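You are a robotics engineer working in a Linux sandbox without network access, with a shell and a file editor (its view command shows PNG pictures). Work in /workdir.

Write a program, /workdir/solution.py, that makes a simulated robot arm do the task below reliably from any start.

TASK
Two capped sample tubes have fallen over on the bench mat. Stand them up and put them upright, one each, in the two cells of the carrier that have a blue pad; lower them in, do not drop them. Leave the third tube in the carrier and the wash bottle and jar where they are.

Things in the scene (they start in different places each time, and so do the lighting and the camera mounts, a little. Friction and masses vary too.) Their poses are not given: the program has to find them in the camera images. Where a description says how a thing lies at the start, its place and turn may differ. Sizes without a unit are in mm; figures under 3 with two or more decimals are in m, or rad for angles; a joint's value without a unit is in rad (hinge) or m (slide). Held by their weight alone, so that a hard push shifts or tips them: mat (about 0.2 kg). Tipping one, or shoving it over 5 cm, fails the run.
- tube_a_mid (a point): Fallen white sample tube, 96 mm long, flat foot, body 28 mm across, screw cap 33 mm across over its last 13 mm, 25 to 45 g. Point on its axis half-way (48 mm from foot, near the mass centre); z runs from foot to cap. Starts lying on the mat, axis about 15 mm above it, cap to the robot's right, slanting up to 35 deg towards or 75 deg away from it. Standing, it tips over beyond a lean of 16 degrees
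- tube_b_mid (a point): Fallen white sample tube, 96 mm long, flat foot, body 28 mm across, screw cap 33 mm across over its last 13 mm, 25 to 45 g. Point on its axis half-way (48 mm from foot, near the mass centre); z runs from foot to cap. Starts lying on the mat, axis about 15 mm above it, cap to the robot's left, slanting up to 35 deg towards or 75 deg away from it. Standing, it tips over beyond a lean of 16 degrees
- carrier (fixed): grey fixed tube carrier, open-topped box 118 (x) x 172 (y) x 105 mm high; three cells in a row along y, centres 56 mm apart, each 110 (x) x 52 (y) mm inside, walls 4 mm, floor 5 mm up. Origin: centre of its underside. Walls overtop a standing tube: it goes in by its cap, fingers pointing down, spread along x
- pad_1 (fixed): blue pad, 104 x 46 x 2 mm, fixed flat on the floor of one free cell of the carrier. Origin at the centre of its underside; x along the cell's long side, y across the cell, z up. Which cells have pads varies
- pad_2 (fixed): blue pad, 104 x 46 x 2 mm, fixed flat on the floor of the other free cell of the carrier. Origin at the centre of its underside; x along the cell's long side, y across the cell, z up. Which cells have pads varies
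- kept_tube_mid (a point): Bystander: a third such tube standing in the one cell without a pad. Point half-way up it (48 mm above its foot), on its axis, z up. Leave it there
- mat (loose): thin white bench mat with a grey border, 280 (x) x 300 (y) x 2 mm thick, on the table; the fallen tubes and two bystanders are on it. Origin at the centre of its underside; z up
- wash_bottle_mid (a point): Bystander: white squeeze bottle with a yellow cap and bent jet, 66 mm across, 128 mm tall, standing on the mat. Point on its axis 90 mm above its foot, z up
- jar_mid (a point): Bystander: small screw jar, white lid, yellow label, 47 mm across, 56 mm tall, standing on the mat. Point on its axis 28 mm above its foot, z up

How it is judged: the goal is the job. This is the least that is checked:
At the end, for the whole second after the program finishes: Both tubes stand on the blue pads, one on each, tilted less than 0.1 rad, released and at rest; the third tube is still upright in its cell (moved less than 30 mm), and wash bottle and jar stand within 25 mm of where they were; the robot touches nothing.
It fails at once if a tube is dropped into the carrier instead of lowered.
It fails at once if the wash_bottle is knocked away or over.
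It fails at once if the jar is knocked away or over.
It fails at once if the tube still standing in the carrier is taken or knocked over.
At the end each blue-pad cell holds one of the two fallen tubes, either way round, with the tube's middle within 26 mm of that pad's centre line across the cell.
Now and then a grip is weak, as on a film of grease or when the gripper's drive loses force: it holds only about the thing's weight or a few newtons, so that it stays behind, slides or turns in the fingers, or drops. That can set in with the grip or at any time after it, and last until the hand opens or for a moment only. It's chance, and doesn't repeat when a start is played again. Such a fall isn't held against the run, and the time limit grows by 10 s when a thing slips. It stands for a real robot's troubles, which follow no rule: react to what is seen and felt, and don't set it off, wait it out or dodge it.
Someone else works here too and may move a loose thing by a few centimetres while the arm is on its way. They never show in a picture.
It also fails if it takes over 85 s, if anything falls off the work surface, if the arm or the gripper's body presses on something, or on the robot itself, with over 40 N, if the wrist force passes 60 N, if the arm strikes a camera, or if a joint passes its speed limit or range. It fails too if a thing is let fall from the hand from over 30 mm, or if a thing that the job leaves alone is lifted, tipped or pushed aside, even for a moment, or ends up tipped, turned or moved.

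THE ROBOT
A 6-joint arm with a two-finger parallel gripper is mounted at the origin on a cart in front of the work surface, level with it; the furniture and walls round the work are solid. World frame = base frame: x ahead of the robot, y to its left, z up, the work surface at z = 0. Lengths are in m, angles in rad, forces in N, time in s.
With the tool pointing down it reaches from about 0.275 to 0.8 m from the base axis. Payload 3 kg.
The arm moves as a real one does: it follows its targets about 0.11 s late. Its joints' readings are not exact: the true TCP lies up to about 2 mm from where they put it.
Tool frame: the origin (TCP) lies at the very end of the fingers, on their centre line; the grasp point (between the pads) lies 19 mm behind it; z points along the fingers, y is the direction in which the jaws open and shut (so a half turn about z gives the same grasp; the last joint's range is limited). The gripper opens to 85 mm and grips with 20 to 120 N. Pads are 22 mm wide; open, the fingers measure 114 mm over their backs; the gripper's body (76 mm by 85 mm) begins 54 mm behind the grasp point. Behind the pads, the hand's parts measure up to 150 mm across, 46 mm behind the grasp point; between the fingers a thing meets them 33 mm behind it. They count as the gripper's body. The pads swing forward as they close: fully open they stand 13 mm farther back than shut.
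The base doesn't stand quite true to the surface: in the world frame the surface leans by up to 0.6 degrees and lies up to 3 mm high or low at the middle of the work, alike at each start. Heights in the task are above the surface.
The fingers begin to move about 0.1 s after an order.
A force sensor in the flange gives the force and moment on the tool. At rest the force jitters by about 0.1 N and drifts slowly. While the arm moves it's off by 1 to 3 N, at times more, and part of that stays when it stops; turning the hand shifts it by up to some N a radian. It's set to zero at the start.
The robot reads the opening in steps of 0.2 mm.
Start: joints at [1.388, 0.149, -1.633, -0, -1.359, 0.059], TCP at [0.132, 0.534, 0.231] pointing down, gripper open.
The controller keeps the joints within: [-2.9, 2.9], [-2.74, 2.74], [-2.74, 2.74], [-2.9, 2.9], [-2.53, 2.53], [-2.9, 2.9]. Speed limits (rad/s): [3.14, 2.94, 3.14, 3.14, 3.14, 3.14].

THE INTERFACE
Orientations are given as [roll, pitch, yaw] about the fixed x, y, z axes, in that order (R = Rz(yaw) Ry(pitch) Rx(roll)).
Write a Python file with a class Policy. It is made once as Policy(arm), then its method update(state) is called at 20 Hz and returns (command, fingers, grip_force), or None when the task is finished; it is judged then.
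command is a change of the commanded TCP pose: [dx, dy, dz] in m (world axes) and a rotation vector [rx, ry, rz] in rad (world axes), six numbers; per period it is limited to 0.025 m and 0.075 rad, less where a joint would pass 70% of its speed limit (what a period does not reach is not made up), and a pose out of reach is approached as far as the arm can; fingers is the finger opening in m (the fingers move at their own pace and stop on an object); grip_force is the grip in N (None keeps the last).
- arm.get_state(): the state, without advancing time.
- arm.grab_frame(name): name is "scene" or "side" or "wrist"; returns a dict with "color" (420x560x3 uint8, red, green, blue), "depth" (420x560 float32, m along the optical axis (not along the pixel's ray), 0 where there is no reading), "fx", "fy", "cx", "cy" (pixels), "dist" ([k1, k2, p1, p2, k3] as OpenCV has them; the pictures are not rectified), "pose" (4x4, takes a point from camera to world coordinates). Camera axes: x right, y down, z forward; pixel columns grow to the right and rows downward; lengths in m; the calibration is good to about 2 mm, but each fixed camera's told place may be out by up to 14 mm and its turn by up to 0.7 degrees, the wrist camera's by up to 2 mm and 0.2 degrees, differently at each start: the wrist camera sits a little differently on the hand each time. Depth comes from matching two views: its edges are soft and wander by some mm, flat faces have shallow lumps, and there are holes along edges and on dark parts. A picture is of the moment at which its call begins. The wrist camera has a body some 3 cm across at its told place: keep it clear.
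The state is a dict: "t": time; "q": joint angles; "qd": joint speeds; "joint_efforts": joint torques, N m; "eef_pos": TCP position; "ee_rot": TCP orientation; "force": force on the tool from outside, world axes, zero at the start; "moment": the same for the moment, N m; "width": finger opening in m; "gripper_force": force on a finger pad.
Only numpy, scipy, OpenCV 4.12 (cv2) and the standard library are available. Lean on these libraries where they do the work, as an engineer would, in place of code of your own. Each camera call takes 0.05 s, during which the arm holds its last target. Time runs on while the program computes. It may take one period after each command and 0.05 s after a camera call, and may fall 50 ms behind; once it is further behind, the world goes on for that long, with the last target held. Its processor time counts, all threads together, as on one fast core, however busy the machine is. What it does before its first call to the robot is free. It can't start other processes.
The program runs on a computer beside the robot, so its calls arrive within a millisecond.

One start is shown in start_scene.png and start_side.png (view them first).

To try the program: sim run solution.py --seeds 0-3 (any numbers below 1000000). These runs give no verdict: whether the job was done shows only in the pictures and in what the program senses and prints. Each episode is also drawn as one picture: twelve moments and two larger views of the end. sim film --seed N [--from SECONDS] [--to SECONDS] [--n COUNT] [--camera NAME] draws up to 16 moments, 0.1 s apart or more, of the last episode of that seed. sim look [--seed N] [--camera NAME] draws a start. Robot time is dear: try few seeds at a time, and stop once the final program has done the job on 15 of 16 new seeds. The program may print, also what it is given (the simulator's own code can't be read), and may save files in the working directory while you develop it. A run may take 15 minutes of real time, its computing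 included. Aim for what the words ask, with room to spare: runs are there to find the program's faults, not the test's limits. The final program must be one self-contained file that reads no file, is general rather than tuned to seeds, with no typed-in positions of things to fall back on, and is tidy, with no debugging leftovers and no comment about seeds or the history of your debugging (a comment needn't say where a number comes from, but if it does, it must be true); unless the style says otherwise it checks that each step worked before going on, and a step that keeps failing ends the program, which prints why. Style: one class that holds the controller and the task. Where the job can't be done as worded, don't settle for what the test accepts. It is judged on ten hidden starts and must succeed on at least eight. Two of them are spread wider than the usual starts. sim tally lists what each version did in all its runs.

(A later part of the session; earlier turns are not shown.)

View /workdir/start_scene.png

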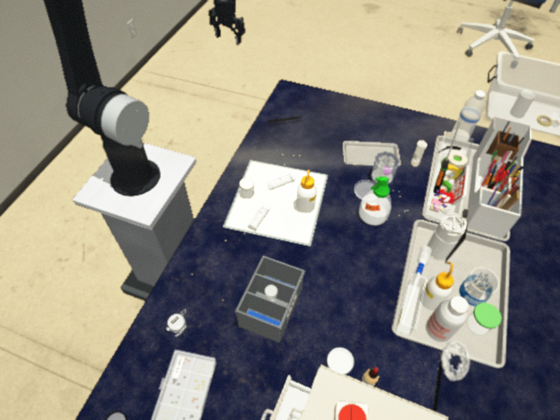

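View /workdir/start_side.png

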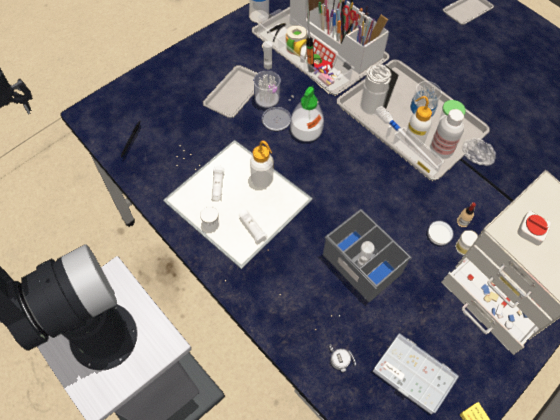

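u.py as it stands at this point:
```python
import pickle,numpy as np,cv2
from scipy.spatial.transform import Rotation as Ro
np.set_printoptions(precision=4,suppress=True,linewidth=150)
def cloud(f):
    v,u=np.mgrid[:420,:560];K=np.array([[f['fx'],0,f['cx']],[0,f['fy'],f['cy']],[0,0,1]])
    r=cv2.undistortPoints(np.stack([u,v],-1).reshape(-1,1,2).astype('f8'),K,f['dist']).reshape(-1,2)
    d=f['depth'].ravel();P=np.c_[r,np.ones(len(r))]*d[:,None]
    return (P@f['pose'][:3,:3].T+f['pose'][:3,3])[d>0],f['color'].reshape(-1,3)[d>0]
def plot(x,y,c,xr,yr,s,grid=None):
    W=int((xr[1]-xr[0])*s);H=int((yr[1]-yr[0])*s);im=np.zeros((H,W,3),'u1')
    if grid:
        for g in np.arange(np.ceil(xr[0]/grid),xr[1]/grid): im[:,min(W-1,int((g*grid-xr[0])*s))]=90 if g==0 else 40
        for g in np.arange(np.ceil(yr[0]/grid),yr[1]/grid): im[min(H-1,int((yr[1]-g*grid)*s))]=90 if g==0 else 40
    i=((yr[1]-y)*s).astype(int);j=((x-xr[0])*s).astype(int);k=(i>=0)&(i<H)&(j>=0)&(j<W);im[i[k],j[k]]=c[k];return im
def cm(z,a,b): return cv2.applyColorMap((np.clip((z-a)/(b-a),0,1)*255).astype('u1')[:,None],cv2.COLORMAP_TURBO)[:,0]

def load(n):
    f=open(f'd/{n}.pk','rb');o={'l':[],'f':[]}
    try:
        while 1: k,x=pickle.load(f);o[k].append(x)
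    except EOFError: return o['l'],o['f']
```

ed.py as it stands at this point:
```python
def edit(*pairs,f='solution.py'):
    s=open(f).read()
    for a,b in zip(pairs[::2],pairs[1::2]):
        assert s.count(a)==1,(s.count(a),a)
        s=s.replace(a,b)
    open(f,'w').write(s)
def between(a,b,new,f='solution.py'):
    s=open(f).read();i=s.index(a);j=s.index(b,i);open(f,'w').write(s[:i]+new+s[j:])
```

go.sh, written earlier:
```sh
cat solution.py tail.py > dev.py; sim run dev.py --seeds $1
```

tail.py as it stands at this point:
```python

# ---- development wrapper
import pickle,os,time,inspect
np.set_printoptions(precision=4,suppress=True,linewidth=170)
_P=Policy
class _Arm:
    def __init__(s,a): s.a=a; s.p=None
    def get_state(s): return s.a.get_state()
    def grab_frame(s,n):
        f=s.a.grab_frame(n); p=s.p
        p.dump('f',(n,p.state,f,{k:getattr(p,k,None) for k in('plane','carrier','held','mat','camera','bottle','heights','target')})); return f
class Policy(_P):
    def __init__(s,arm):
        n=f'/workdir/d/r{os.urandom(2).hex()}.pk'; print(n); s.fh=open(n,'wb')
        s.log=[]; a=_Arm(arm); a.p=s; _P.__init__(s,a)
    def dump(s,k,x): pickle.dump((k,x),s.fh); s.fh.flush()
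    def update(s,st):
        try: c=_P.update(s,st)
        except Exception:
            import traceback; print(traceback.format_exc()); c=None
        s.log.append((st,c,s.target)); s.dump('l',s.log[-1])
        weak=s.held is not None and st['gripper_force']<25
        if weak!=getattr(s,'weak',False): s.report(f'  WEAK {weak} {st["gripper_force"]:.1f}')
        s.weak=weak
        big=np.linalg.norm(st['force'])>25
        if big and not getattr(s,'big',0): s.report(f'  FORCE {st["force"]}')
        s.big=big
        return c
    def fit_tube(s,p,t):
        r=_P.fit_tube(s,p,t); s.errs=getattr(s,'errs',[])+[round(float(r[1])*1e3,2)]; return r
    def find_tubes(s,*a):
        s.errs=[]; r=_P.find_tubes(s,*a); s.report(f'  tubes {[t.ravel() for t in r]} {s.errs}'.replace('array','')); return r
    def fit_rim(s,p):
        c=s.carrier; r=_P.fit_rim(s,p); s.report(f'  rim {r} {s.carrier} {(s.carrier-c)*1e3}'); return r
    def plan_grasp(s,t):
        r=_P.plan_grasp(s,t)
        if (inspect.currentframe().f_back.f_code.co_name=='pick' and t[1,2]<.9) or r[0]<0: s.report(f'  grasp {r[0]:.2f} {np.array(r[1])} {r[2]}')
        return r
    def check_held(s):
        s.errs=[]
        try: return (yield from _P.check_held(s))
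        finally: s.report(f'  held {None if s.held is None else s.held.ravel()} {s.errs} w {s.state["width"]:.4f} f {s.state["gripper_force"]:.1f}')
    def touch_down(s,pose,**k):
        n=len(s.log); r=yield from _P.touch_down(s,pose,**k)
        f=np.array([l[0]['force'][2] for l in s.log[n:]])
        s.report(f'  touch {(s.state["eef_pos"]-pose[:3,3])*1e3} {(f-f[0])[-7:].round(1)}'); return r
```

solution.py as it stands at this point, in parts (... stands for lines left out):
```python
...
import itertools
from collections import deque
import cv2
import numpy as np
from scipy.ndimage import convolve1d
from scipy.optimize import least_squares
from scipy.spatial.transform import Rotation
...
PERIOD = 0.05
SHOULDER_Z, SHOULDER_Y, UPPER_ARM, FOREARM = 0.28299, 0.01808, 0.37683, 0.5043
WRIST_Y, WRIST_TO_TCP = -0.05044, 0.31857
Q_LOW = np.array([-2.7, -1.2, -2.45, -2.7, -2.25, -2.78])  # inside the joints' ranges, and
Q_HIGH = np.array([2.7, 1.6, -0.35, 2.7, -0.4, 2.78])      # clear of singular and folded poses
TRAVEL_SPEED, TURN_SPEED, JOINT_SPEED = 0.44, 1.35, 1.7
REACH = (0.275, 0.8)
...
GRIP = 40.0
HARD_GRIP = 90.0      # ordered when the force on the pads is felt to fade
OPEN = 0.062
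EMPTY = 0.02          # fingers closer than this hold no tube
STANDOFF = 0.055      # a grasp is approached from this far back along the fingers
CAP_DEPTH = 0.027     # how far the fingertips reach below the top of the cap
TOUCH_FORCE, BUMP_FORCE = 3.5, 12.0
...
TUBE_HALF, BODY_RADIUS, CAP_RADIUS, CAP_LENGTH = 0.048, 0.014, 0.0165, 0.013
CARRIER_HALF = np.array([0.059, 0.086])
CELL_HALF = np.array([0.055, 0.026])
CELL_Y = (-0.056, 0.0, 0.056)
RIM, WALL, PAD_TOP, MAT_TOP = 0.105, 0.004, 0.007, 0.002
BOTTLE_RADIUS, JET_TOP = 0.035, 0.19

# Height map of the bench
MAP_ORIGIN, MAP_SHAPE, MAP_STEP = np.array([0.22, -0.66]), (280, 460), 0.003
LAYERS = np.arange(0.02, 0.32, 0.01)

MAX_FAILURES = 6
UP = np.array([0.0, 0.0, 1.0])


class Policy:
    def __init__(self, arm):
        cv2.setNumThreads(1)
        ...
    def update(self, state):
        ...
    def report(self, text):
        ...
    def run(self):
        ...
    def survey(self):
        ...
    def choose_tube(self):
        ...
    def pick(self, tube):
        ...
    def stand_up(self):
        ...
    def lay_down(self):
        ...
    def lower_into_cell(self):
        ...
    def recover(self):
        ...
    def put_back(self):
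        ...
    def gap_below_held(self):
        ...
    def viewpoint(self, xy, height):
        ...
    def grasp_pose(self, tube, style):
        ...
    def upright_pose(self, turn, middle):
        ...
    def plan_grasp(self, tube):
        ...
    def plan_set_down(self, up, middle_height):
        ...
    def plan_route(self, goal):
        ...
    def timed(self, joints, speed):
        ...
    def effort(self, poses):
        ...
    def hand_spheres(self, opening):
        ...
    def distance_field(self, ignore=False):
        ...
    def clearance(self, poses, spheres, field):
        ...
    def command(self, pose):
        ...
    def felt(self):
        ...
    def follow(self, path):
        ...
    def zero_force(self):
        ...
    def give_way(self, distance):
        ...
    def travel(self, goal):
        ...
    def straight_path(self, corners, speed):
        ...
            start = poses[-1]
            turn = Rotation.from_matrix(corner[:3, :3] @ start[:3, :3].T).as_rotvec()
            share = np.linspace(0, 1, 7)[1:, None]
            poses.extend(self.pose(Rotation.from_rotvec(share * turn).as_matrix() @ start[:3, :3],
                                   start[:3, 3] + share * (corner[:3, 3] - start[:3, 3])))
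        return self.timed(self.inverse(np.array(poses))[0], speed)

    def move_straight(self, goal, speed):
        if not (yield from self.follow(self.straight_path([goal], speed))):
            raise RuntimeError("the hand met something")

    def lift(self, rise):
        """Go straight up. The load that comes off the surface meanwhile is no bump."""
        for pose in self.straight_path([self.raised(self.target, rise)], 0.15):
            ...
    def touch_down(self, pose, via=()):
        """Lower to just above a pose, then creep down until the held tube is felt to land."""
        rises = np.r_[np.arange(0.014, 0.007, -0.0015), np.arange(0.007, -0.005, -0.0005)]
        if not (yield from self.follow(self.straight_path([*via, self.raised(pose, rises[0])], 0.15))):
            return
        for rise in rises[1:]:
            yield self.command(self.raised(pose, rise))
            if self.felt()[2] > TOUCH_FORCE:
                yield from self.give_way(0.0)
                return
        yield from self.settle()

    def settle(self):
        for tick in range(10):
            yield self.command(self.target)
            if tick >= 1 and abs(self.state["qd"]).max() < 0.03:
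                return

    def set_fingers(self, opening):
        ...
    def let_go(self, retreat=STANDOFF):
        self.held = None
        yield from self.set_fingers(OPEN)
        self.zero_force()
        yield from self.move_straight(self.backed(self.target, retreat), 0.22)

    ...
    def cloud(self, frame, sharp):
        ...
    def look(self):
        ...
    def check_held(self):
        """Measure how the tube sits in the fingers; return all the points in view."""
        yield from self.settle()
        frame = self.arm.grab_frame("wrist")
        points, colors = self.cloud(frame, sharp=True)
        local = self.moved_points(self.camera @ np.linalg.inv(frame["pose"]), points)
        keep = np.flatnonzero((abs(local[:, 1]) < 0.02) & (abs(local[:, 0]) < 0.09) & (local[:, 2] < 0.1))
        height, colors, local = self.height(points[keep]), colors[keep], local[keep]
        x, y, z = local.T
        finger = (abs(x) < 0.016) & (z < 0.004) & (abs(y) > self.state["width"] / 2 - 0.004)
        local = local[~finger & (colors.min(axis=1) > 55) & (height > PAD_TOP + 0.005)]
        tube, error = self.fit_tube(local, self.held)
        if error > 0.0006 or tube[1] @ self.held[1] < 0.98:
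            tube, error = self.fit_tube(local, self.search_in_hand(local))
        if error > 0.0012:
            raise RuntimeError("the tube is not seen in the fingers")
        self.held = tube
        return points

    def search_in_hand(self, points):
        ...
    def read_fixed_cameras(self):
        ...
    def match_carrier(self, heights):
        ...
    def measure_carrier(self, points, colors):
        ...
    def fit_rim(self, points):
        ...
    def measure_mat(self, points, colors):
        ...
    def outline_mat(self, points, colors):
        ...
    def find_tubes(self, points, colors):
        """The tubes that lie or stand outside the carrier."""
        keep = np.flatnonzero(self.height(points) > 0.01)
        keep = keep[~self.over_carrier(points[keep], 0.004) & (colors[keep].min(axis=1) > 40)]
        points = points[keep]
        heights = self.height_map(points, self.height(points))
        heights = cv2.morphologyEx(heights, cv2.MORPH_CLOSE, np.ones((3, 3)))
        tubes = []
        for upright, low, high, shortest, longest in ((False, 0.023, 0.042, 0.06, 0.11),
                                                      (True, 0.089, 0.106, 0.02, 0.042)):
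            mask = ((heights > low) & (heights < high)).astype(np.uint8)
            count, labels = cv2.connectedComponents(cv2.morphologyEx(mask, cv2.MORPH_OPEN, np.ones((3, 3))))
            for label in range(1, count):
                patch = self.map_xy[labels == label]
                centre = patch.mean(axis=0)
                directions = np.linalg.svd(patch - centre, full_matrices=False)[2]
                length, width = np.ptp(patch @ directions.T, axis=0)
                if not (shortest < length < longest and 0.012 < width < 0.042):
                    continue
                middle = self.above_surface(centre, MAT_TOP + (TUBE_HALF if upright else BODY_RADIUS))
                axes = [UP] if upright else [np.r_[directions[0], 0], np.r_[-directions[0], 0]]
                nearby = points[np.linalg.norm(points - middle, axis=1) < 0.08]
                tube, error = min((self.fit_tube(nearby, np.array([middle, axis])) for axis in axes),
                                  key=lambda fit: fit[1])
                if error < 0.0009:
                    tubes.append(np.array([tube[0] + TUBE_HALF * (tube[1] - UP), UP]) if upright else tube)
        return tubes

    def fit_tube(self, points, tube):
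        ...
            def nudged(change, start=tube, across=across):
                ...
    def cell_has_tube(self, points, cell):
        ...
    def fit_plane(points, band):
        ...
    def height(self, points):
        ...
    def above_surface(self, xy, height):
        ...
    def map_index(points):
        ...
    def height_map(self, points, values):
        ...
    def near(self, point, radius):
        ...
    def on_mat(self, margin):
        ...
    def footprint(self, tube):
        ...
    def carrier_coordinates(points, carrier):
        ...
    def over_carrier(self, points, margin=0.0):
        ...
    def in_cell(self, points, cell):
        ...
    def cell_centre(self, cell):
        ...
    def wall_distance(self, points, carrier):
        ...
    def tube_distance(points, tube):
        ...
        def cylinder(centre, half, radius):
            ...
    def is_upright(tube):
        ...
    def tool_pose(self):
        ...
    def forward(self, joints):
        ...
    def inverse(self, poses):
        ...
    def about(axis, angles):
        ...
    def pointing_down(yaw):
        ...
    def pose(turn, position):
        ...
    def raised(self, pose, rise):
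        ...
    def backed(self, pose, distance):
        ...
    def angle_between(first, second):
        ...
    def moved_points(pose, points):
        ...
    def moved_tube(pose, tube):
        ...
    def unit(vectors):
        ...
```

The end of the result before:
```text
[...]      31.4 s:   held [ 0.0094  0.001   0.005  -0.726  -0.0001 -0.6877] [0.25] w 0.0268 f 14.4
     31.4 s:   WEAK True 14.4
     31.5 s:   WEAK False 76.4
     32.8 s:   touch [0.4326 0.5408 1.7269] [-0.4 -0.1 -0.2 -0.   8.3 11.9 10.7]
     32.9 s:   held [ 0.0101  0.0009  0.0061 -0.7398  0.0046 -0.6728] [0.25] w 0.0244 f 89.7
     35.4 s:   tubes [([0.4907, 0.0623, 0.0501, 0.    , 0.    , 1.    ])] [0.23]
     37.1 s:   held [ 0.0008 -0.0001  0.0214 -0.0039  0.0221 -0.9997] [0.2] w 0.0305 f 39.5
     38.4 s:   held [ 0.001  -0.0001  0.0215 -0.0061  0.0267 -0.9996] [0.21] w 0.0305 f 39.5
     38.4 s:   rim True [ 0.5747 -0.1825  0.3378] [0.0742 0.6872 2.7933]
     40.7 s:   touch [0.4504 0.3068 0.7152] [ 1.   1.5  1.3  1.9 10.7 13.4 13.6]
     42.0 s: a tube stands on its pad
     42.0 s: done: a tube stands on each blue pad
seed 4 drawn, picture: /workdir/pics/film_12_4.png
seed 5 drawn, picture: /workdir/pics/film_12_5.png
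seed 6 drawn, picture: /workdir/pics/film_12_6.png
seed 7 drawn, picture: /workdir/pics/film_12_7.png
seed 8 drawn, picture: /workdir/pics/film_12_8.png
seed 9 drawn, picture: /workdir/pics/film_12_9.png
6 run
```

```bash
cd /workdir; cat > mv.py <<'E'
from u import *
import sys
ims=[]
for n in sys.argv[1:]:
    log,fr=load(n);row=[];c=fr[6][3]['mat'].mean(0)
    ov=[f for f in fr[4:] if abs(f[2]['pose'][2,3]-.47)<.015]
    for f in [fr[2],ov[0],ov[-1]]:
        P,C=cloud(f[2]);k=P[:,2]<.2;P=P[k];C=C[k];o=np.argsort(P[:,2]);P=P[o];C=C[o]
        row.append(cv2.dilate(plot(P[:,0]-c[0],P[:,1]-c[1],cm(P[:,2]-np.median(P[:,2]),-.01,.1)//2+C//2,(-.22,.22),(-.22,.22),410),np.ones((2,2))))
    ims.append(np.vstack(row))
cv2.imwrite('m.png',np.hstack(ims))
E
python3 mv.py rcab4 rabec r2974 r1463 rbd47 ree63 r139e r479e rb453
cat > ends.py <<'E'
import cv2,sys,numpy as np
ims=[cv2.putText(cv2.resize(cv2.imread(n)[675:],(800,300)),n[5:],(5,290),0,.6,(0,255,255),2) for n in sys.argv[1:]]
if len(ims)%2: ims.append(ims[0]*0)
cv2.imwrite('m2.png',np.vstack([np.hstack(ims[i:i+2]) for i in range(0,len(ims),2)]))
E
python3 ends.py pics/film_12_*
```

View /workdir/m.png

View /workdir/m2.png

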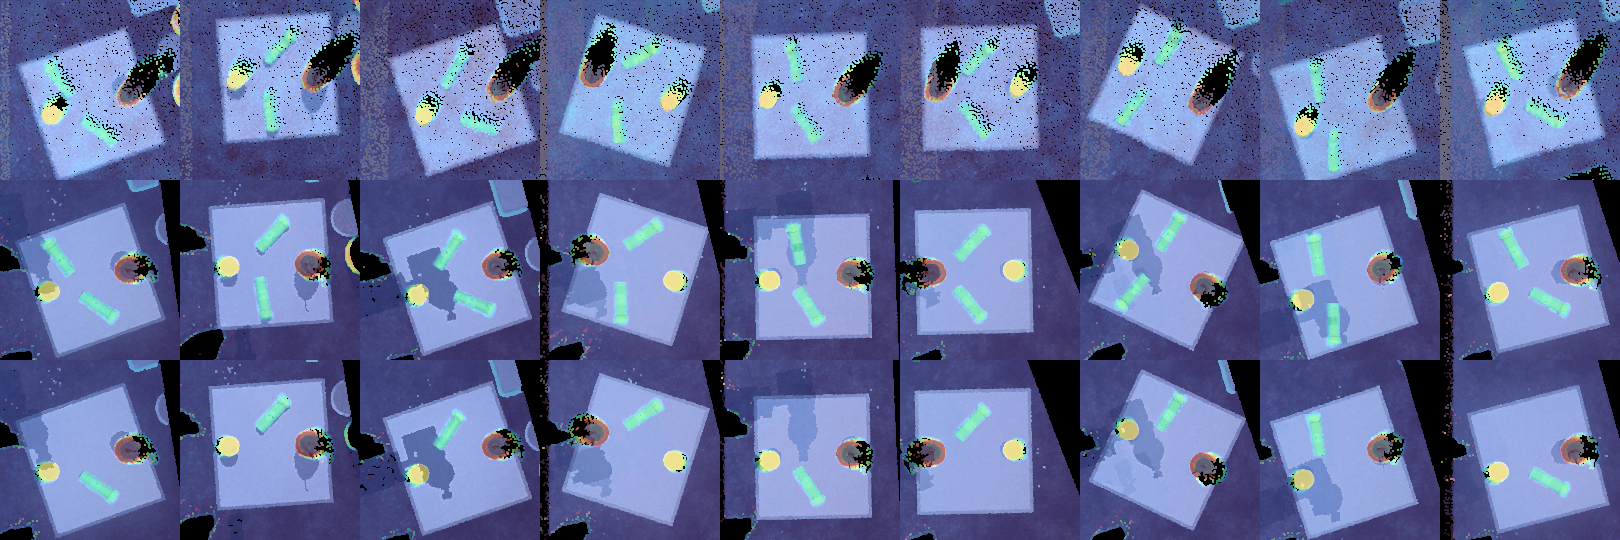

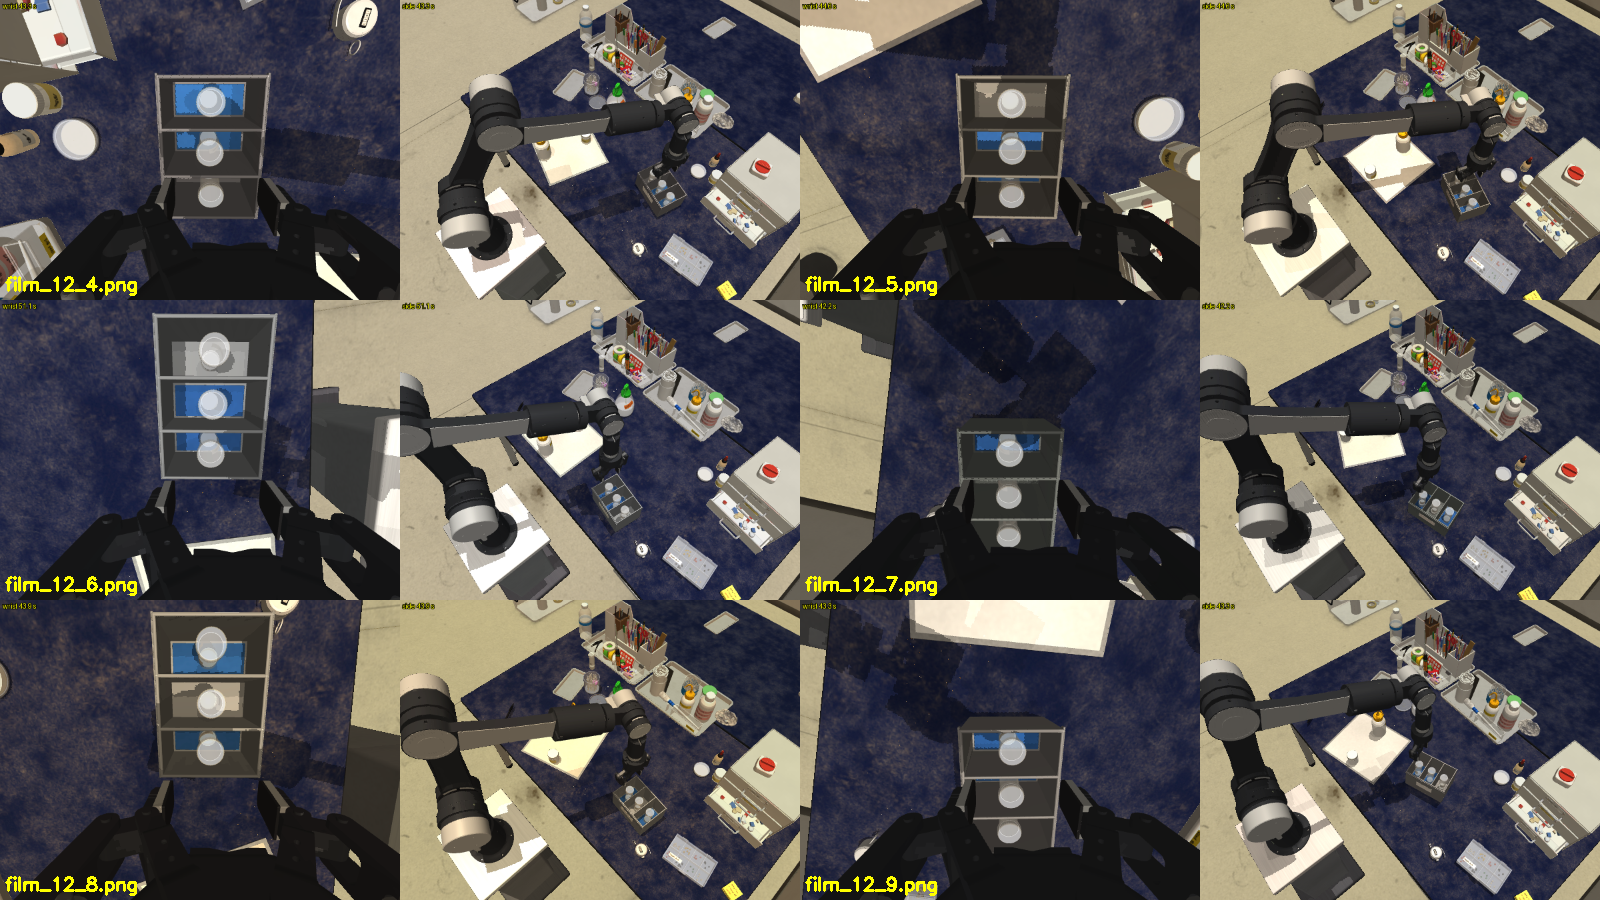

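```bash
cd /workdir; sed -n 72,235p solution.py; sim tally
```

```text
        self.state = state
        self.forces.append(state["force"])
        return next(self.steps, None)

    def report(self, text):
        print(f"{self.state['t']:5.1f} s: {text}")

    # ------------------------------------------------------------------ the task

    def run(self):
        try:
            yield from self.survey()
            failures = 0
            while self.free_cells:
                try:
                    tube = yield from self.choose_tube()
                    if not self.is_upright(tube):
                        yield from self.pick(tube)
                        tube = yield from self.stand_up()
                    yield from self.pick(tube)
                    yield from self.lower_into_cell()
                except RuntimeError as fault:
                    self.report(f"step failed: {fault}")
                    yield from self.recover()
                    failures += 1
                    if failures == MAX_FAILURES:
                        raise RuntimeError(f"{failures} steps failed, the last because {fault}")
            self.report("done: a tube stands on each blue pad")
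        except RuntimeError as fault:
            self.report(f"giving up: {fault}")

    def survey(self):
        """Find the layout with the fixed cameras, then measure the carrier from above."""
        self.read_fixed_cameras()
        for height in (0.38, 0.44, 0.34):
            yield from self.travel(self.viewpoint(self.carrier[:2], height))
            points, colors = yield from self.look()
            if self.measure_carrier(points, colors):
                self.free_cells = list(self.pad_cells)
                return
        raise RuntimeError("no carrier with two blue pads is in sight")

    def choose_tube(self):
        """Look over the mat, and round it if need be; return the easiest loose tube."""
        centre = np.array(cv2.minAreaRect(self.mat)[0])
        places = [centre, self.carrier[:2], centre + [0.15, 0], centre + [0, 0.2], centre - [0.1, 0]]
        for place in places:
            yield from self.travel(self.viewpoint(place, 0.47))
            points, colors = yield from self.look()
            if place is centre:
                self.measure_mat(points, colors)
            options = [(self.plan_grasp(tube)[0], tube) for tube in self.find_tubes(points, colors)]
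            score, tube = max(options, key=lambda option: option[0], default=(-np.inf, None))
            if np.isfinite(score):
                return tube
        raise RuntimeError("no tube that can be gripped is in sight")

    def pick(self, tube):
        """Grip a tube, following it if it has been moved, and lift it a little."""
        upright = self.is_upright(tube)
        for _ in range(4):
            score, style, opening = self.plan_grasp(tube)
            if not np.isfinite(score):
                raise RuntimeError("there is no room to grip the tube")
            self.fingers = opening
            yield from self.travel(self.backed(self.grasp_pose(tube, style), STANDOFF))
            seen = self.find_tubes(*(yield from self.look()))
            seen = [other for other in seen if self.is_upright(other) == upright
                    and np.linalg.norm(other[0] - tube[0]) < 0.08]
            if not seen:
                raise RuntimeError("the tube is not where it was")
            planned, tube = tube, min(seen, key=lambda other: np.linalg.norm(other[0] - tube[0]))
            if np.linalg.norm(tube[0] - planned[0]) < 0.007 and tube[1] @ planned[1] > 0.99:
                break
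        else:
            raise RuntimeError("the tube keeps moving")
        grasp = self.grasp_pose(tube, style)
        yield from self.move_straight(grasp, 0.12)
        yield from self.set_fingers(0.0)
        if not EMPTY < self.state["width"] < 2 * CAP_RADIUS + 0.005:
            raise RuntimeError("the fingers did not close on the tube")
        self.heights[self.footprint(tube)] = 0
        self.held = gripped = self.moved_tube(np.linalg.inv(grasp), tube)
        yield from self.lift(0.015 if upright else 0.025)
        yield from self.check_held()
        if np.linalg.norm(self.held[0] - gripped[0]) > 0.008 or self.held[1] @ gripped[1] < np.cos(0.2):
            raise RuntimeError("the tube slid as it was lifted")
        if self.state["gripper_force"] < GRIP / 2:
            raise RuntimeError("the grip is weak")

    def stand_up(self):
        """Stand the held tube on the mat, let go of it and return it."""
        for _ in range(3):
            pose = self.plan_set_down(self.held[1], TUBE_HALF)
            if pose is None:
                break
            spot = self.moved_tube(pose, self.held)[0]
            yield from self.travel(self.raised(pose, 0.022))
            yield from self.check_held()
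            if self.moved_tube(pose, self.held)[1, 2] < np.cos(0.15):
                continue
            yield from self.touch_down(self.upright_pose(pose[:3, :3], spot))
            yield from self.check_held()
            tube = self.moved_tube(self.tool_pose(), self.held)
            if tube[1, 2] > np.cos(0.1) and self.height(tube[0]) < MAT_TOP + TUBE_HALF + 0.006:
                yield from self.let_go()
                self.heights[self.near(tube[0], CAP_RADIUS)] = MAT_TOP + 2 * TUBE_HALF
                return np.array([tube[0], UP])
            yield from self.lift(0.025)
        yield from self.lay_down()
        raise RuntimeError("the tube could not be stood up with this grip")

    def lay_down(self):
        """Lay the held tube on an open part of the mat, where a better grip can be had."""
        up = np.cross(self.held[1], [0, 1, 0])
        pose = self.plan_set_down(-np.sign(up[2]) * up, CAP_RADIUS)
        if pose is not None:
            yield from self.travel(self.raised(pose, 0.04))
            yield from self.touch_down(pose)
            yield from self.let_go()

    def lower_into_cell(self):
        """Carry the tube held by its cap to a free cell and set it on the pad."""
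        cell = max(self.free_cells,
                   key=lambda y: np.linalg.norm(self.cell_centre(y) - self.target[:2, 3]))
        spot = self.above_surface(self.cell_centre(cell), PAD_TOP + TUBE_HALF)
        turns = [self.pointing_down(self.carrier[2] + side * np.pi / 2) for side in (1, -1)]
        turn = min(turns, key=lambda turn: self.effort(self.pose(turn, spot)))
        yield from self.travel(self.raised(self.upright_pose(turn, spot), RIM + 0.025))
        self.fit_rim((yield from self.check_held()))
        if -self.held[1, 2] < np.cos(0.25):
            raise RuntimeError("the tube hangs crooked")
        spot[:2] = self.cell_centre(cell)
        placed = self.upright_pose(turn, spot)
        yield from self.touch_down(placed, via=[self.raised(placed, RIM)])
        if self.height(self.moved_tube(self.tool_pose(), self.held)[0]) > PAD_TOP + TUBE_HALF + 0.005:
            yield from self.check_held()
            if self.moved_tube(self.tool_pose(), self.held)[0, 2] > spot[2] + 0.007:
                raise RuntimeError("the tube stopped above the pad")
        yield from self.let_go(0.11)
        points, _ = yield from self.look()
        if not self.cell_has_tube(points, cell):
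            raise RuntimeError("the tube does not stand in its cell")
        self.free_cells.remove(cell)
        self.report("a tube stands on its pad")

    def recover(self):
        """Get the hand empty and clear, putting down gently whatever it still holds."""
        if self.held is not None and self.state["width"] > EMPTY:
            try:
                yield from self.put_back()
            except RuntimeError as fault:
                self.report(f"while putting the tube back: {fault}")
                if self.state["width"] > EMPTY and self.gap_below_held() > 0.025:
                    raise
        yield from self.let_go()

    def put_back(self):
        """Lower the held tube on to the bench, away from the carrier."""
        if self.over_carrier(self.target[:3, 3], 0.05):
            yield from self.lift(max(RIM + 0.03 - self.gap_below_held(), 0.0))
            pose = self.plan_set_down(self.held[1], TUBE_HALF)
            if pose is None:
                raise RuntimeError("there is no room on the mat")
version 1, ex1.py: 1 runs, on seeds 0; peak wrist force 1 N, highest fall 0 mm, largest shift of a thing to be left alone 0 mm
version 2, dev.py: 2 runs, on seeds 0-1; peak wrist force 61 N, highest fall 0 mm, largest shift of a thing to be left alone 7 mm
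version 3, dev.py: 3 runs, on seeds 1-3; peak wrist force 18 N, highest fall 0 mm, largest shift of a thing to be left alone 0 mm
version 4, dev.py: 6 runs, on seeds 4-9; peak wrist force 16 N, highest fall 0 mm, largest shift of a thing to be left alone 0 mm
The program as it stands hasn't run.
```

```bash
cd /workdir; python3 - <<'E'
from ed import *
between('    def pick(self','        yield from self.set_fingers(0.0)','''    def pick(self, tube):
        """Go to a tube, check from close by that nothing has moved, grip it and lift it a little."""
        upright = self.is_upright(tube)
        score, style, opening = self.plan_grasp(tube)
        if not np.isfinite(score):
            raise RuntimeError("there is no room to grip the tube")
        self.fingers = opening
        yield from self.travel(self.backed(self.grasp_pose(tube, style), STANDOFF))
        seen = self.find_tubes(*(yield from self.look()))
        seen = [other for other in seen
                if np.linalg.norm(other[0] - tube[0]) < 0.012 and other[1] @ tube[1] > np.cos(0.12)]
        if not seen:
            raise RuntimeError("the tube is not where it was")
        tube = seen[0]
        grasp = self.grasp_pose(tube, style)
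        approach = np.array([self.backed(grasp, 0.8 * STANDOFF), grasp])
        field = self.distance_field(ignore=self.footprint(tube))
        if self.clearance(approach, self.hand_spheres(opening), field).min() < 0:
            raise RuntimeError("something is in the way of the grip")
        yield from self.move_straight(approach, 0.12)
''')
between('        yield from self.touch_down(placed, via','        yield from self.let_go(0.11)','''        yield from self.move_straight([self.raised(placed, RIM + 0.01),
                                       self.raised(placed, CAP_DEPTH + 0.005)], 0.18)
        before = self.held[0, 2]
        yield from self.check_held()
        placed = self.raised(placed, self.held[0, 2] - before)  # the tube may have slid down
        yield from self.touch_down(placed)
        if self.state["eef_pos"][2] > placed[2, 3] + 0.005:
            yield from self.check_held()
            if self.moved_tube(self.tool_pose(), self.held)[0, 2] > spot[2] + 0.007:
                raise RuntimeError("the tube stopped above the pad")
''')
between('    def touch_down','    def settle','''    def touch_down(self, pose):
        """Lower to just above a pose, then creep down until the held tube is felt to land.
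        In a weak grip it lands unfelt and slides, so the creep ends a little below the pose."""
        rises = np.r_[np.arange(0.014, 0.007, -0.0015), np.arange(0.007, -0.005, -0.0005)]
        if not (yield from self.follow(self.straight_path([self.raised(pose, rises[0])], 0.07))):
            return
        for rise in rises[1:]:
            yield self.command(self.raised(pose, rise))
            if self.felt()[2] > TOUCH_FORCE:
                unloaded = self.state["force"][2] - self.felt()[2]
                yield from self.give_way(0.0)
                if self.state["force"][2] - unloaded > TOUCH_FORCE / 2:
                    return
        yield from self.settle()

''')
edit('''    def move_straight(self, goal, speed):
        if not (yield from self.follow(self.straight_path([goal], speed))):''','''    def move_straight(self, corners, speed):
        if not (yield from self.follow(self.straight_path(corners, speed))):''',
'self.move_straight(self.backed(self.target, retreat), 0.22)','self.move_straight([self.backed(self.target, retreat)], 0.22)',
'''            self.report("done: a tube''','''            if not (yield from self.inspect_cells()):
                raise RuntimeError("a tube has fallen over inside the carrier, where the hand does not fit")
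            self.report("done: a tube''',
'''                    raise
        yield from self.let_go()
''','''                    raise
        yield from self.let_go()
        if self.over_carrier(self.target[:3, 3], 0.1):
            yield from self.inspect_cells()

    def inspect_cells(self):
        """Look into the carrier and note the empty pads; return whether a tube stands on each."""
        yield from self.travel(self.viewpoint(self.carrier[:2], 0.38))
        points, _ = yield from self.look()
        things = points[self.height(points) > PAD_TOP + BODY_RADIUS]
        things = things[self.wall_distance(things, self.carrier) > 0.012]
        self.free_cells = [y for y in self.pad_cells if self.in_cell(things, y).sum() < 200]
        return all(self.cell_has_tube(points, y) for y in self.pad_cells)
''',
'''                tube, error = min((self.fit_tube(nearby, np.array([middle, axis])) for axis in axes),
                                  key=lambda fit: fit[1])
                if error < 0.0009:''','''                fits = [self.fit_tube(nearby, np.array([middle, axis])) for axis in axes]
                (tube, error), *reversed_fit = sorted(fits, key=lambda fit: fit[1])
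                if error < 0.0009 and all(other > 1.15 * error for _, other in reversed_fit):''',
'''        local = local[~finger & ''','''        wall = (self.wall_distance(points[keep], self.carrier) < 0.007) & (height < RIM + 0.005)
        local = local[~finger & ~wall & ''',
'MAX_FAILURES = 6','MAX_FAILURES = 8')
# resume creeping from where the arm gave way, without a jump
edit('''        rises = np.r_[np.arange(0.014, 0.007, -0.0015), np.arange(0.007, -0.005, -0.0005)]
''','','self.raised(pose, rises[0])','self.raised(pose, 0.014)',
'''        for rise in rises[1:]:
            yield self.command(self.raised(pose, rise))
''','''        while (rise := self.target[2, 3] - pose[2, 3]) > -0.0045:
            yield self.command(self.raised(self.target, -0.0015 if rise > 0.0075 else -0.0005))
''')
edit("""        s.errs=[]; r=_P.find_tubes(s,*a); s.report(f'  tubes {[t.ravel() for t in r]} {s.errs}'.replace('array',''))""","""        s.errs=[]; r=_P.find_tubes(s,*a); s.report(f'  tubes {[(t.ravel()*1e3).astype(int).tolist() for t in r]} {s.errs}')""",f='tail.py')
E
sh go.sh 10-17 > o1.txt; grep -E -v 'held|tubes|rim|drawn' o1.txt; sed -n 1,32p o1.txt
```

```text
seed 10: ran (47.73 s, 0.63 s of it while the program computed)
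  peaks (forces smoothed over 0.04 s; joint_speed as a share of its limit): {'wrist_N': 15.58, 'joint_speed': 0.53}
  printed:
    /workdir/d/r4436.pk
      4.3 s:   grasp 3.00 [0.6632 1.     0.002 ] 0.062
     13.9 s:   touch [-1.1394  1.0643  2.4392] [ 0.4  0.7  0.7  0.3  4.6 14.1  6.3]
     22.8 s:   touch [0.3616 0.371  0.9109] [-0.1 -0.2 -0.6  0.5 11.8 12.8 12.4]
     24.1 s: a tube stands on its pad
     25.8 s:   grasp 2.12 [ 0.6632 -1.      0.002 ] 0.062
     34.7 s:   touch [ 2.5053  3.5502 -1.5084] [2.9 3.1 3.  2.9 9.3 8.1 5.6]
     43.9 s:   touch [ 0.133  -0.4303  0.4105] [-0.2  0.7 -0.1 -0.2 13.8 15.4 15.6]
     45.2 s: a tube stands on its pad
     46.4 s: done: a tube stands on each blue pad
seed 11: ran (46.63 s, 0.62 s of it while the program computed)
  peaks (forces smoothed over 0.04 s; joint_speed as a share of its limit): {'wrist_N': 13.11, 'joint_speed': 0.53}
  printed:
    /workdir/d/rc424.pk
      4.5 s:   grasp 2.95 [0.6632 1.     0.002 ] 0.062
     13.0 s:   touch [-0.8179 -0.2537  2.3176] [-0.6 -1.3 -0.8 -0.4  6.2 13.  12.9]
     21.8 s:   touch [ 0.231  -0.3498 -0.146 ] [ 0.1  0.5 -0.  -0.2  8.2  9.7  9.8]
     23.1 s: a tube stands on its pad
     24.8 s:   grasp 2.14 [ 0.6632 -1.      0.002 ] 0.062
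     32.8 s:   touch [-0.6307 -0.3404 -1.1272] [-0.4 -0.2 -0.1  0.6  4.6  7.8  7.1]
     42.3 s:   touch [ 0.3958  0.2083 -0.1199] [ 0.8  0.9  0.6  0.3 11.4 12.6 12.4]
     43.6 s: a tube stands on its pad
     45.3 s: done: a tube stands on each blue pad
seed 12: ran (55.18 s, 0.57 s of it while the program computed)
  peaks (forces smoothed over 0.04 s; joint_speed as a share of its limit): {'wrist_N': 11.64, 'joint_speed': 0.53}
  printed:
    /workdir/d/rfd33.pk
      4.3 s:   grasp 3.04 [0.6632 1.     0.002 ] 0.062
     12.0 s:   touch [0.2586 0.3375 0.6565] [ 0.4  0.3  0.8  1.3  6.6 10.8  8.3]
     16.8 s:   WEAK True 4.0
     16.9 s:   WEAK False 89.9
     20.7 s:   touch [ 0.0418 -0.1197  2.0906] [0.8 0.9 0.5 0.1 5.8 9.2 9.6]
     22.0 s: a tube stands on its pad
     24.1 s:   grasp 2.86 [0.6632 1.     0.002 ] 0.062
     28.0 s:   WEAK True 16.2
     28.4 s: step failed: the grip is weak
     30.3 s:   touch [-0.6487 -0.1828 -4.6172] [1.4 2.  1.  1.4 1.4 1.1 1.5]
     30.3 s:   WEAK False 12.2
     33.6 s:   grasp 2.86 [0.6632 1.     0.002 ] 0.062
     41.6 s:   touch [-0.2045  0.6828  0.823 ] [0.5 0.6 0.3 2.4 3.5 6.4 4.2]
     50.8 s:   touch [-0.0067 -0.28    1.8265] [-0.7 -0.3 -0.4 -0.3  9.7  8.9  8.4]
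     52.1 s: a tube stands on its pad
     53.8 s: done: a tube stands on each blue pad
seed 13: ran (46.92 s, 0.57 s of it while the program computed)
  peaks (forces smoothed over 0.04 s; joint_speed as a share of its limit): {'wrist_N': 11.88, 'joint_speed': 0.53}
  printed:
    /workdir/d/r35cd.pk
      4.4 s:   grasp 2.99 [0.6632 1.     0.002 ] 0.062
     12.3 s:   touch [0.3306 0.4015 1.062 ] [ 0.4  0.1 -0.2  3.8 10.3 11.6  9.5]
     21.4 s:   touch [ 0.3764 -0.1509  0.9748] [-0.2  0.1 -0.3  3.  10.6 11.8 12.1]
     22.7 s: a tube stands on its pad
     24.3 s:   grasp 2.42 [0.6632 1.     0.002 ] 0.048
     33.0 s:   touch [-0.0808 -0.4589  1.2051] [ 0.7  1.7  0.6 -0.1  6.4 10.8  9.4]
     42.5 s:   touch [0.4506 0.2647 0.9217] [-0.1  0.2 -0.3  2.3 11.2 12.1 11.9]
     43.8 s: a tube stands on its pad
     45.6 s: done: a tube stands on each blue pad
seed 14: ran (47.48 s, 0.48 s of it while the program computed)
  peaks (forces smoothed over 0.04 s; joint_speed as a share of its limit): {'wrist_N': 12.14, 'joint_speed': 0.53}
  printed:
    /workdir/d/r9666.pk
      4.5 s:   grasp 2.88 [0.6632 1.     0.002 ] 0.062
     13.5 s:   touch [-0.4772 -0.6441  1.3819] [ 0.5  0.6  0.5  1.2  8.9 10.9  9.8]
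     22.5 s:   touch [0.3644 0.0078 2.2709] [-1.  -0.6 -0.4 -0.4  7.1  8.9  8.4]
     23.8 s: a tube stands on its pad
     25.8 s:   grasp 2.82 [0.6632 1.     0.002 ] 0.062
     34.0 s:   touch [0.5091 0.3155 2.2874] [-0.1  0.7  0.7  0.5  5.   9.7  5.9]
     42.6 s:   touch [ 0.3183 -0.1564  1.7696] [0.5 0.3 0.6 0.1 8.4 9.3 7.4]
     43.9 s: a tube stands on its pad
     46.1 s: done: a tube stands on each blue pad
seed 15: ran (56.06 s, 0.66 s of it while the program computed)
  peaks (forces smoothed over 0.04 s; joint_speed as a share of its limit): {'wrist_N': 13.22, 'joint_speed': 0.52}
  printed:
    /workdir/d/ra39f.pk
      4.2 s:   grasp 2.95 [0.6632 1.     0.002 ] 0.062
     12.2 s:   WEAK True 14.2
     12.3 s:   WEAK False 28.7
     14.2 s:   touch [0.7668 0.1748 0.8637] [ 0.1  0.3 -0.3  0.2  9.7  7.4  4.8]
     22.8 s:   touch [0.4464 0.4035 0.9949] [ 0.7  1.4  0.7  0.5  5.3 10.3 10.5]
     24.2 s: a tube stands on its pad
     26.1 s:   grasp 2.14 [ 0.6632 -1.      0.002 ] 0.062
     34.3 s:   touch [1.5537 0.3161 0.0399] [1.1 1.1 1.2 8.5 7.8 3.5 3.9]
     38.4 s:   WEAK True 7.3
     38.8 s: step failed: the grip is weak
     40.5 s:   touch [ 0.0833  0.243  -3.7529] [0.3 0.4 0.7 0.3 0.7 0.9 0.6]
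     40.5 s:   WEAK False 4.8
     51.4 s:   touch [ 0.1081 -0.0028  0.7915] [-0.3 -0.5 -0.8 -0.6 10.9 12.9 13. ]
     52.7 s: a tube stands on its pad
     54.7 s: done: a tube stands on each blue pad
seed 16: ran (45.89 s, 0.59 s of it while the program computed)
  peaks (forces smoothed over 0.04 s; joint_speed as a share of its limit): {'wrist_N': 11.85, 'joint_speed': 0.53}
  printed:
    /workdir/d/r73d1.pk
      4.3 s:   grasp 2.99 [0.6632 1.     0.002 ] 0.062
     12.1 s:   touch [0.4215 0.158  3.3998] [-0.1 -0.4 -0.3 -0.5  6.3  7.   4.5]
     21.1 s:   touch [ 0.2752 -0.1097  1.8685] [0.6 0.6 0.7 1.3 9.3 9.8 9.7]
     22.4 s: a tube stands on its pad
     23.9 s:   grasp 2.72 [0.5236 1.     0.002 ] 0.062
     32.1 s:   touch [-0.2802  0.3619  2.9196] [ 0.3  0.6  0.1 -0.1  4.3  8.5  7.6]
     40.9 s:   touch [ 0.3883 -0.07    1.8743] [-0.3 -0.6  0.2  0.   9.   9.5  9.6]
     42.2 s: a tube stands on its pad
     44.5 s: done: a tube stands on each blue pad
seed 17: ran (55.71 s, 0.61 s of it while the program computed)
  peaks (forces smoothed over 0.04 s; joint_speed as a share of its limit): {'wrist_N': 12.91, 'joint_speed': 0.53}
  printed:
    /workdir/d/rfd2e.pk
      4.6 s:   grasp 2.98 [0.6632 1.     0.002 ] 0.062
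     13.7 s:   touch [0.5513 0.4526 1.2034] [-0.1 -0.2 -0.1  0.6 10.6  7.6  4.8]
     17.7 s:   WEAK True 9.2
     17.8 s:   WEAK False 75.8
     22.7 s:   touch [0.1024 0.1188 0.7121] [-0.1  0.4  0.3  0.8  8.5 11.9 12. ]
     24.0 s: a tube stands on its pad
     25.9 s:   grasp 2.90 [0.6632 1.     0.002 ] 0.062
     34.1 s:   touch [-1.2373  0.7784  0.8814] [ 0.6  0.7  0.3 -0.  10.  11.5  8.4]
     38.1 s:   WEAK True 21.3
     38.5 s: step failed: the grip is weak
     40.2 s:   touch [ 0.0611  0.2754 -3.7734] [2.2 1.5 1.3 1.3 1.4 1.3 1.1]
     40.2 s:   WEAK False 5.8
     50.9 s:   touch [-0.0083 -0.5504  0.7368] [ 0.3  0.6  0.6  0.6  9.9 13.5 13.5]
     52.2 s: a tube stands on its pad
     54.4 s: done: a tube stands on each blue pad
8 run
seed 10: ran (47.73 s, 0.63 s of it while the program computed)
  peaks (forces smoothed over 0.04 s; joint_speed as a share of its limit): {'wrist_N': 15.58, 'joint_speed': 0.53}
  printed:
    /workdir/d/r4436.pk
      2.9 s:   rim True [ 0.4894 -0.2674  0.274 ] [-0.567  -3.3523 12.1645]
      4.3 s:   tubes [[536, 178, 16, 634, 772, 20], [529, 14, 15, 201, -979, 16]] [0.39, 0.75, 0.37, 0.77]
      4.3 s:   grasp 3.00 [0.6632 1.     0.002 ] 0.062
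      6.5 s:   tubes [[538, 175, 16, 619, 784, 26], [531, 12, 15, 207, -978, 16]] [0.34, 0.76, 0.7, 0.27]
      8.3 s:   held [ 0.0008 -0.0012 -0.0047 -0.785   0.0027 -0.6195] [0.25] w 0.0260 f 40.9
     12.6 s:   held [ 0.0009 -0.0011 -0.0048 -0.7845  0.0006 -0.6201] [0.24] w 0.0260 f 40.9
     13.9 s:   touch [-1.1394  1.0643  2.4392] [ 0.4  0.7  0.7  0.3  4.6 14.1  6.3]
     14.0 s:   held [ 0.001  -0.0012 -0.0047 -0.7862  0.0009 -0.618 ] [0.23] w 0.0260 f 41.3
     16.7 s:   tubes [[521, 27, 48, 0, 0, 1000]] [0.24]
     18.4 s:   held [ 0.0008 -0.0008  0.0215 -0.0057 -0.007  -1.    ] [0.19] w 0.0305 f 39.5
     20.2 s:   held [ 0.0008 -0.0009  0.0216 -0.0043 -0.0095 -0.9999] [0.19] w 0.0305 f 39.5
     20.2 s:   rim True [ 0.4914 -0.2699  0.2792] [ 1.9302 -2.5071  5.2165]
     21.1 s:   held [ 0.0009 -0.001   0.0215 -0.0071 -0.0063 -1.    ] [0.2] w 0.0305 f 39.5
     22.8 s:   touch [0.3616 0.371  0.9109] [-0.1 -0.2 -0.6  0.5 11.8 12.8 12.4]
     24.1 s: a tube stands on its pad
     25.8 s:   tubes [[536, 178, 16, 629, 776, 19]] [0.41, 0.71]
     25.8 s:   grasp 2.12 [ 0.6632 -1.      0.002 ] 0.062
     27.2 s:   tubes [[535, 173, 17, 627, 778, 11]] [0.25, 0.48]
     29.0 s:   held [-0.0013 -0.0012 -0.0039  0.7878  0.0077 -0.6159] [0.2] w 0.0259 f 41.3
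     31.4 s:   held [-0.0013 -0.0012 -0.0039  0.7859  0.0134 -0.6182] [0.23] w 0.0259 f 41.3
     34.7 s:   touch [ 2.5053  3.5502 -1.5084] [2.9 3.1 3.  2.9 9.3 8.1 5.6]
     34.8 s:   held [-0.0014 -0.0012 -0.004   0.7917  0.0054 -0.6109] [0.21] w 0.0259 f 41.6
     37.6 s:   tubes [[546, 174, 48, 0, 0, 1000]] [0.21]
     39.3 s:   held [-0.0005  0.0001  0.0216 -0.0032 -0.0278 -0.9996] [0.2] w 0.0307 f 39.5
     41.2 s:   held [-0.0006 -0.      0.0215 -0.0045 -0.0258 -0.9997] [0.2] w 0.0307 f 39.5
     41.2 s:   rim True [ 0.4914 -0.268   0.2744] [-0.0105  1.9091 -4.7359]
     42.1 s:   held [-0.0005  0.      0.0215 -0.005  -0.0265 -0.9996] [0.2] w 0.0307 f 39.5
     43.9 s:   touch [ 0.133  -0.4303  0.4105] [-0.2  0.7 -0.1 -0.2 13.8 15.4 15.6]
```

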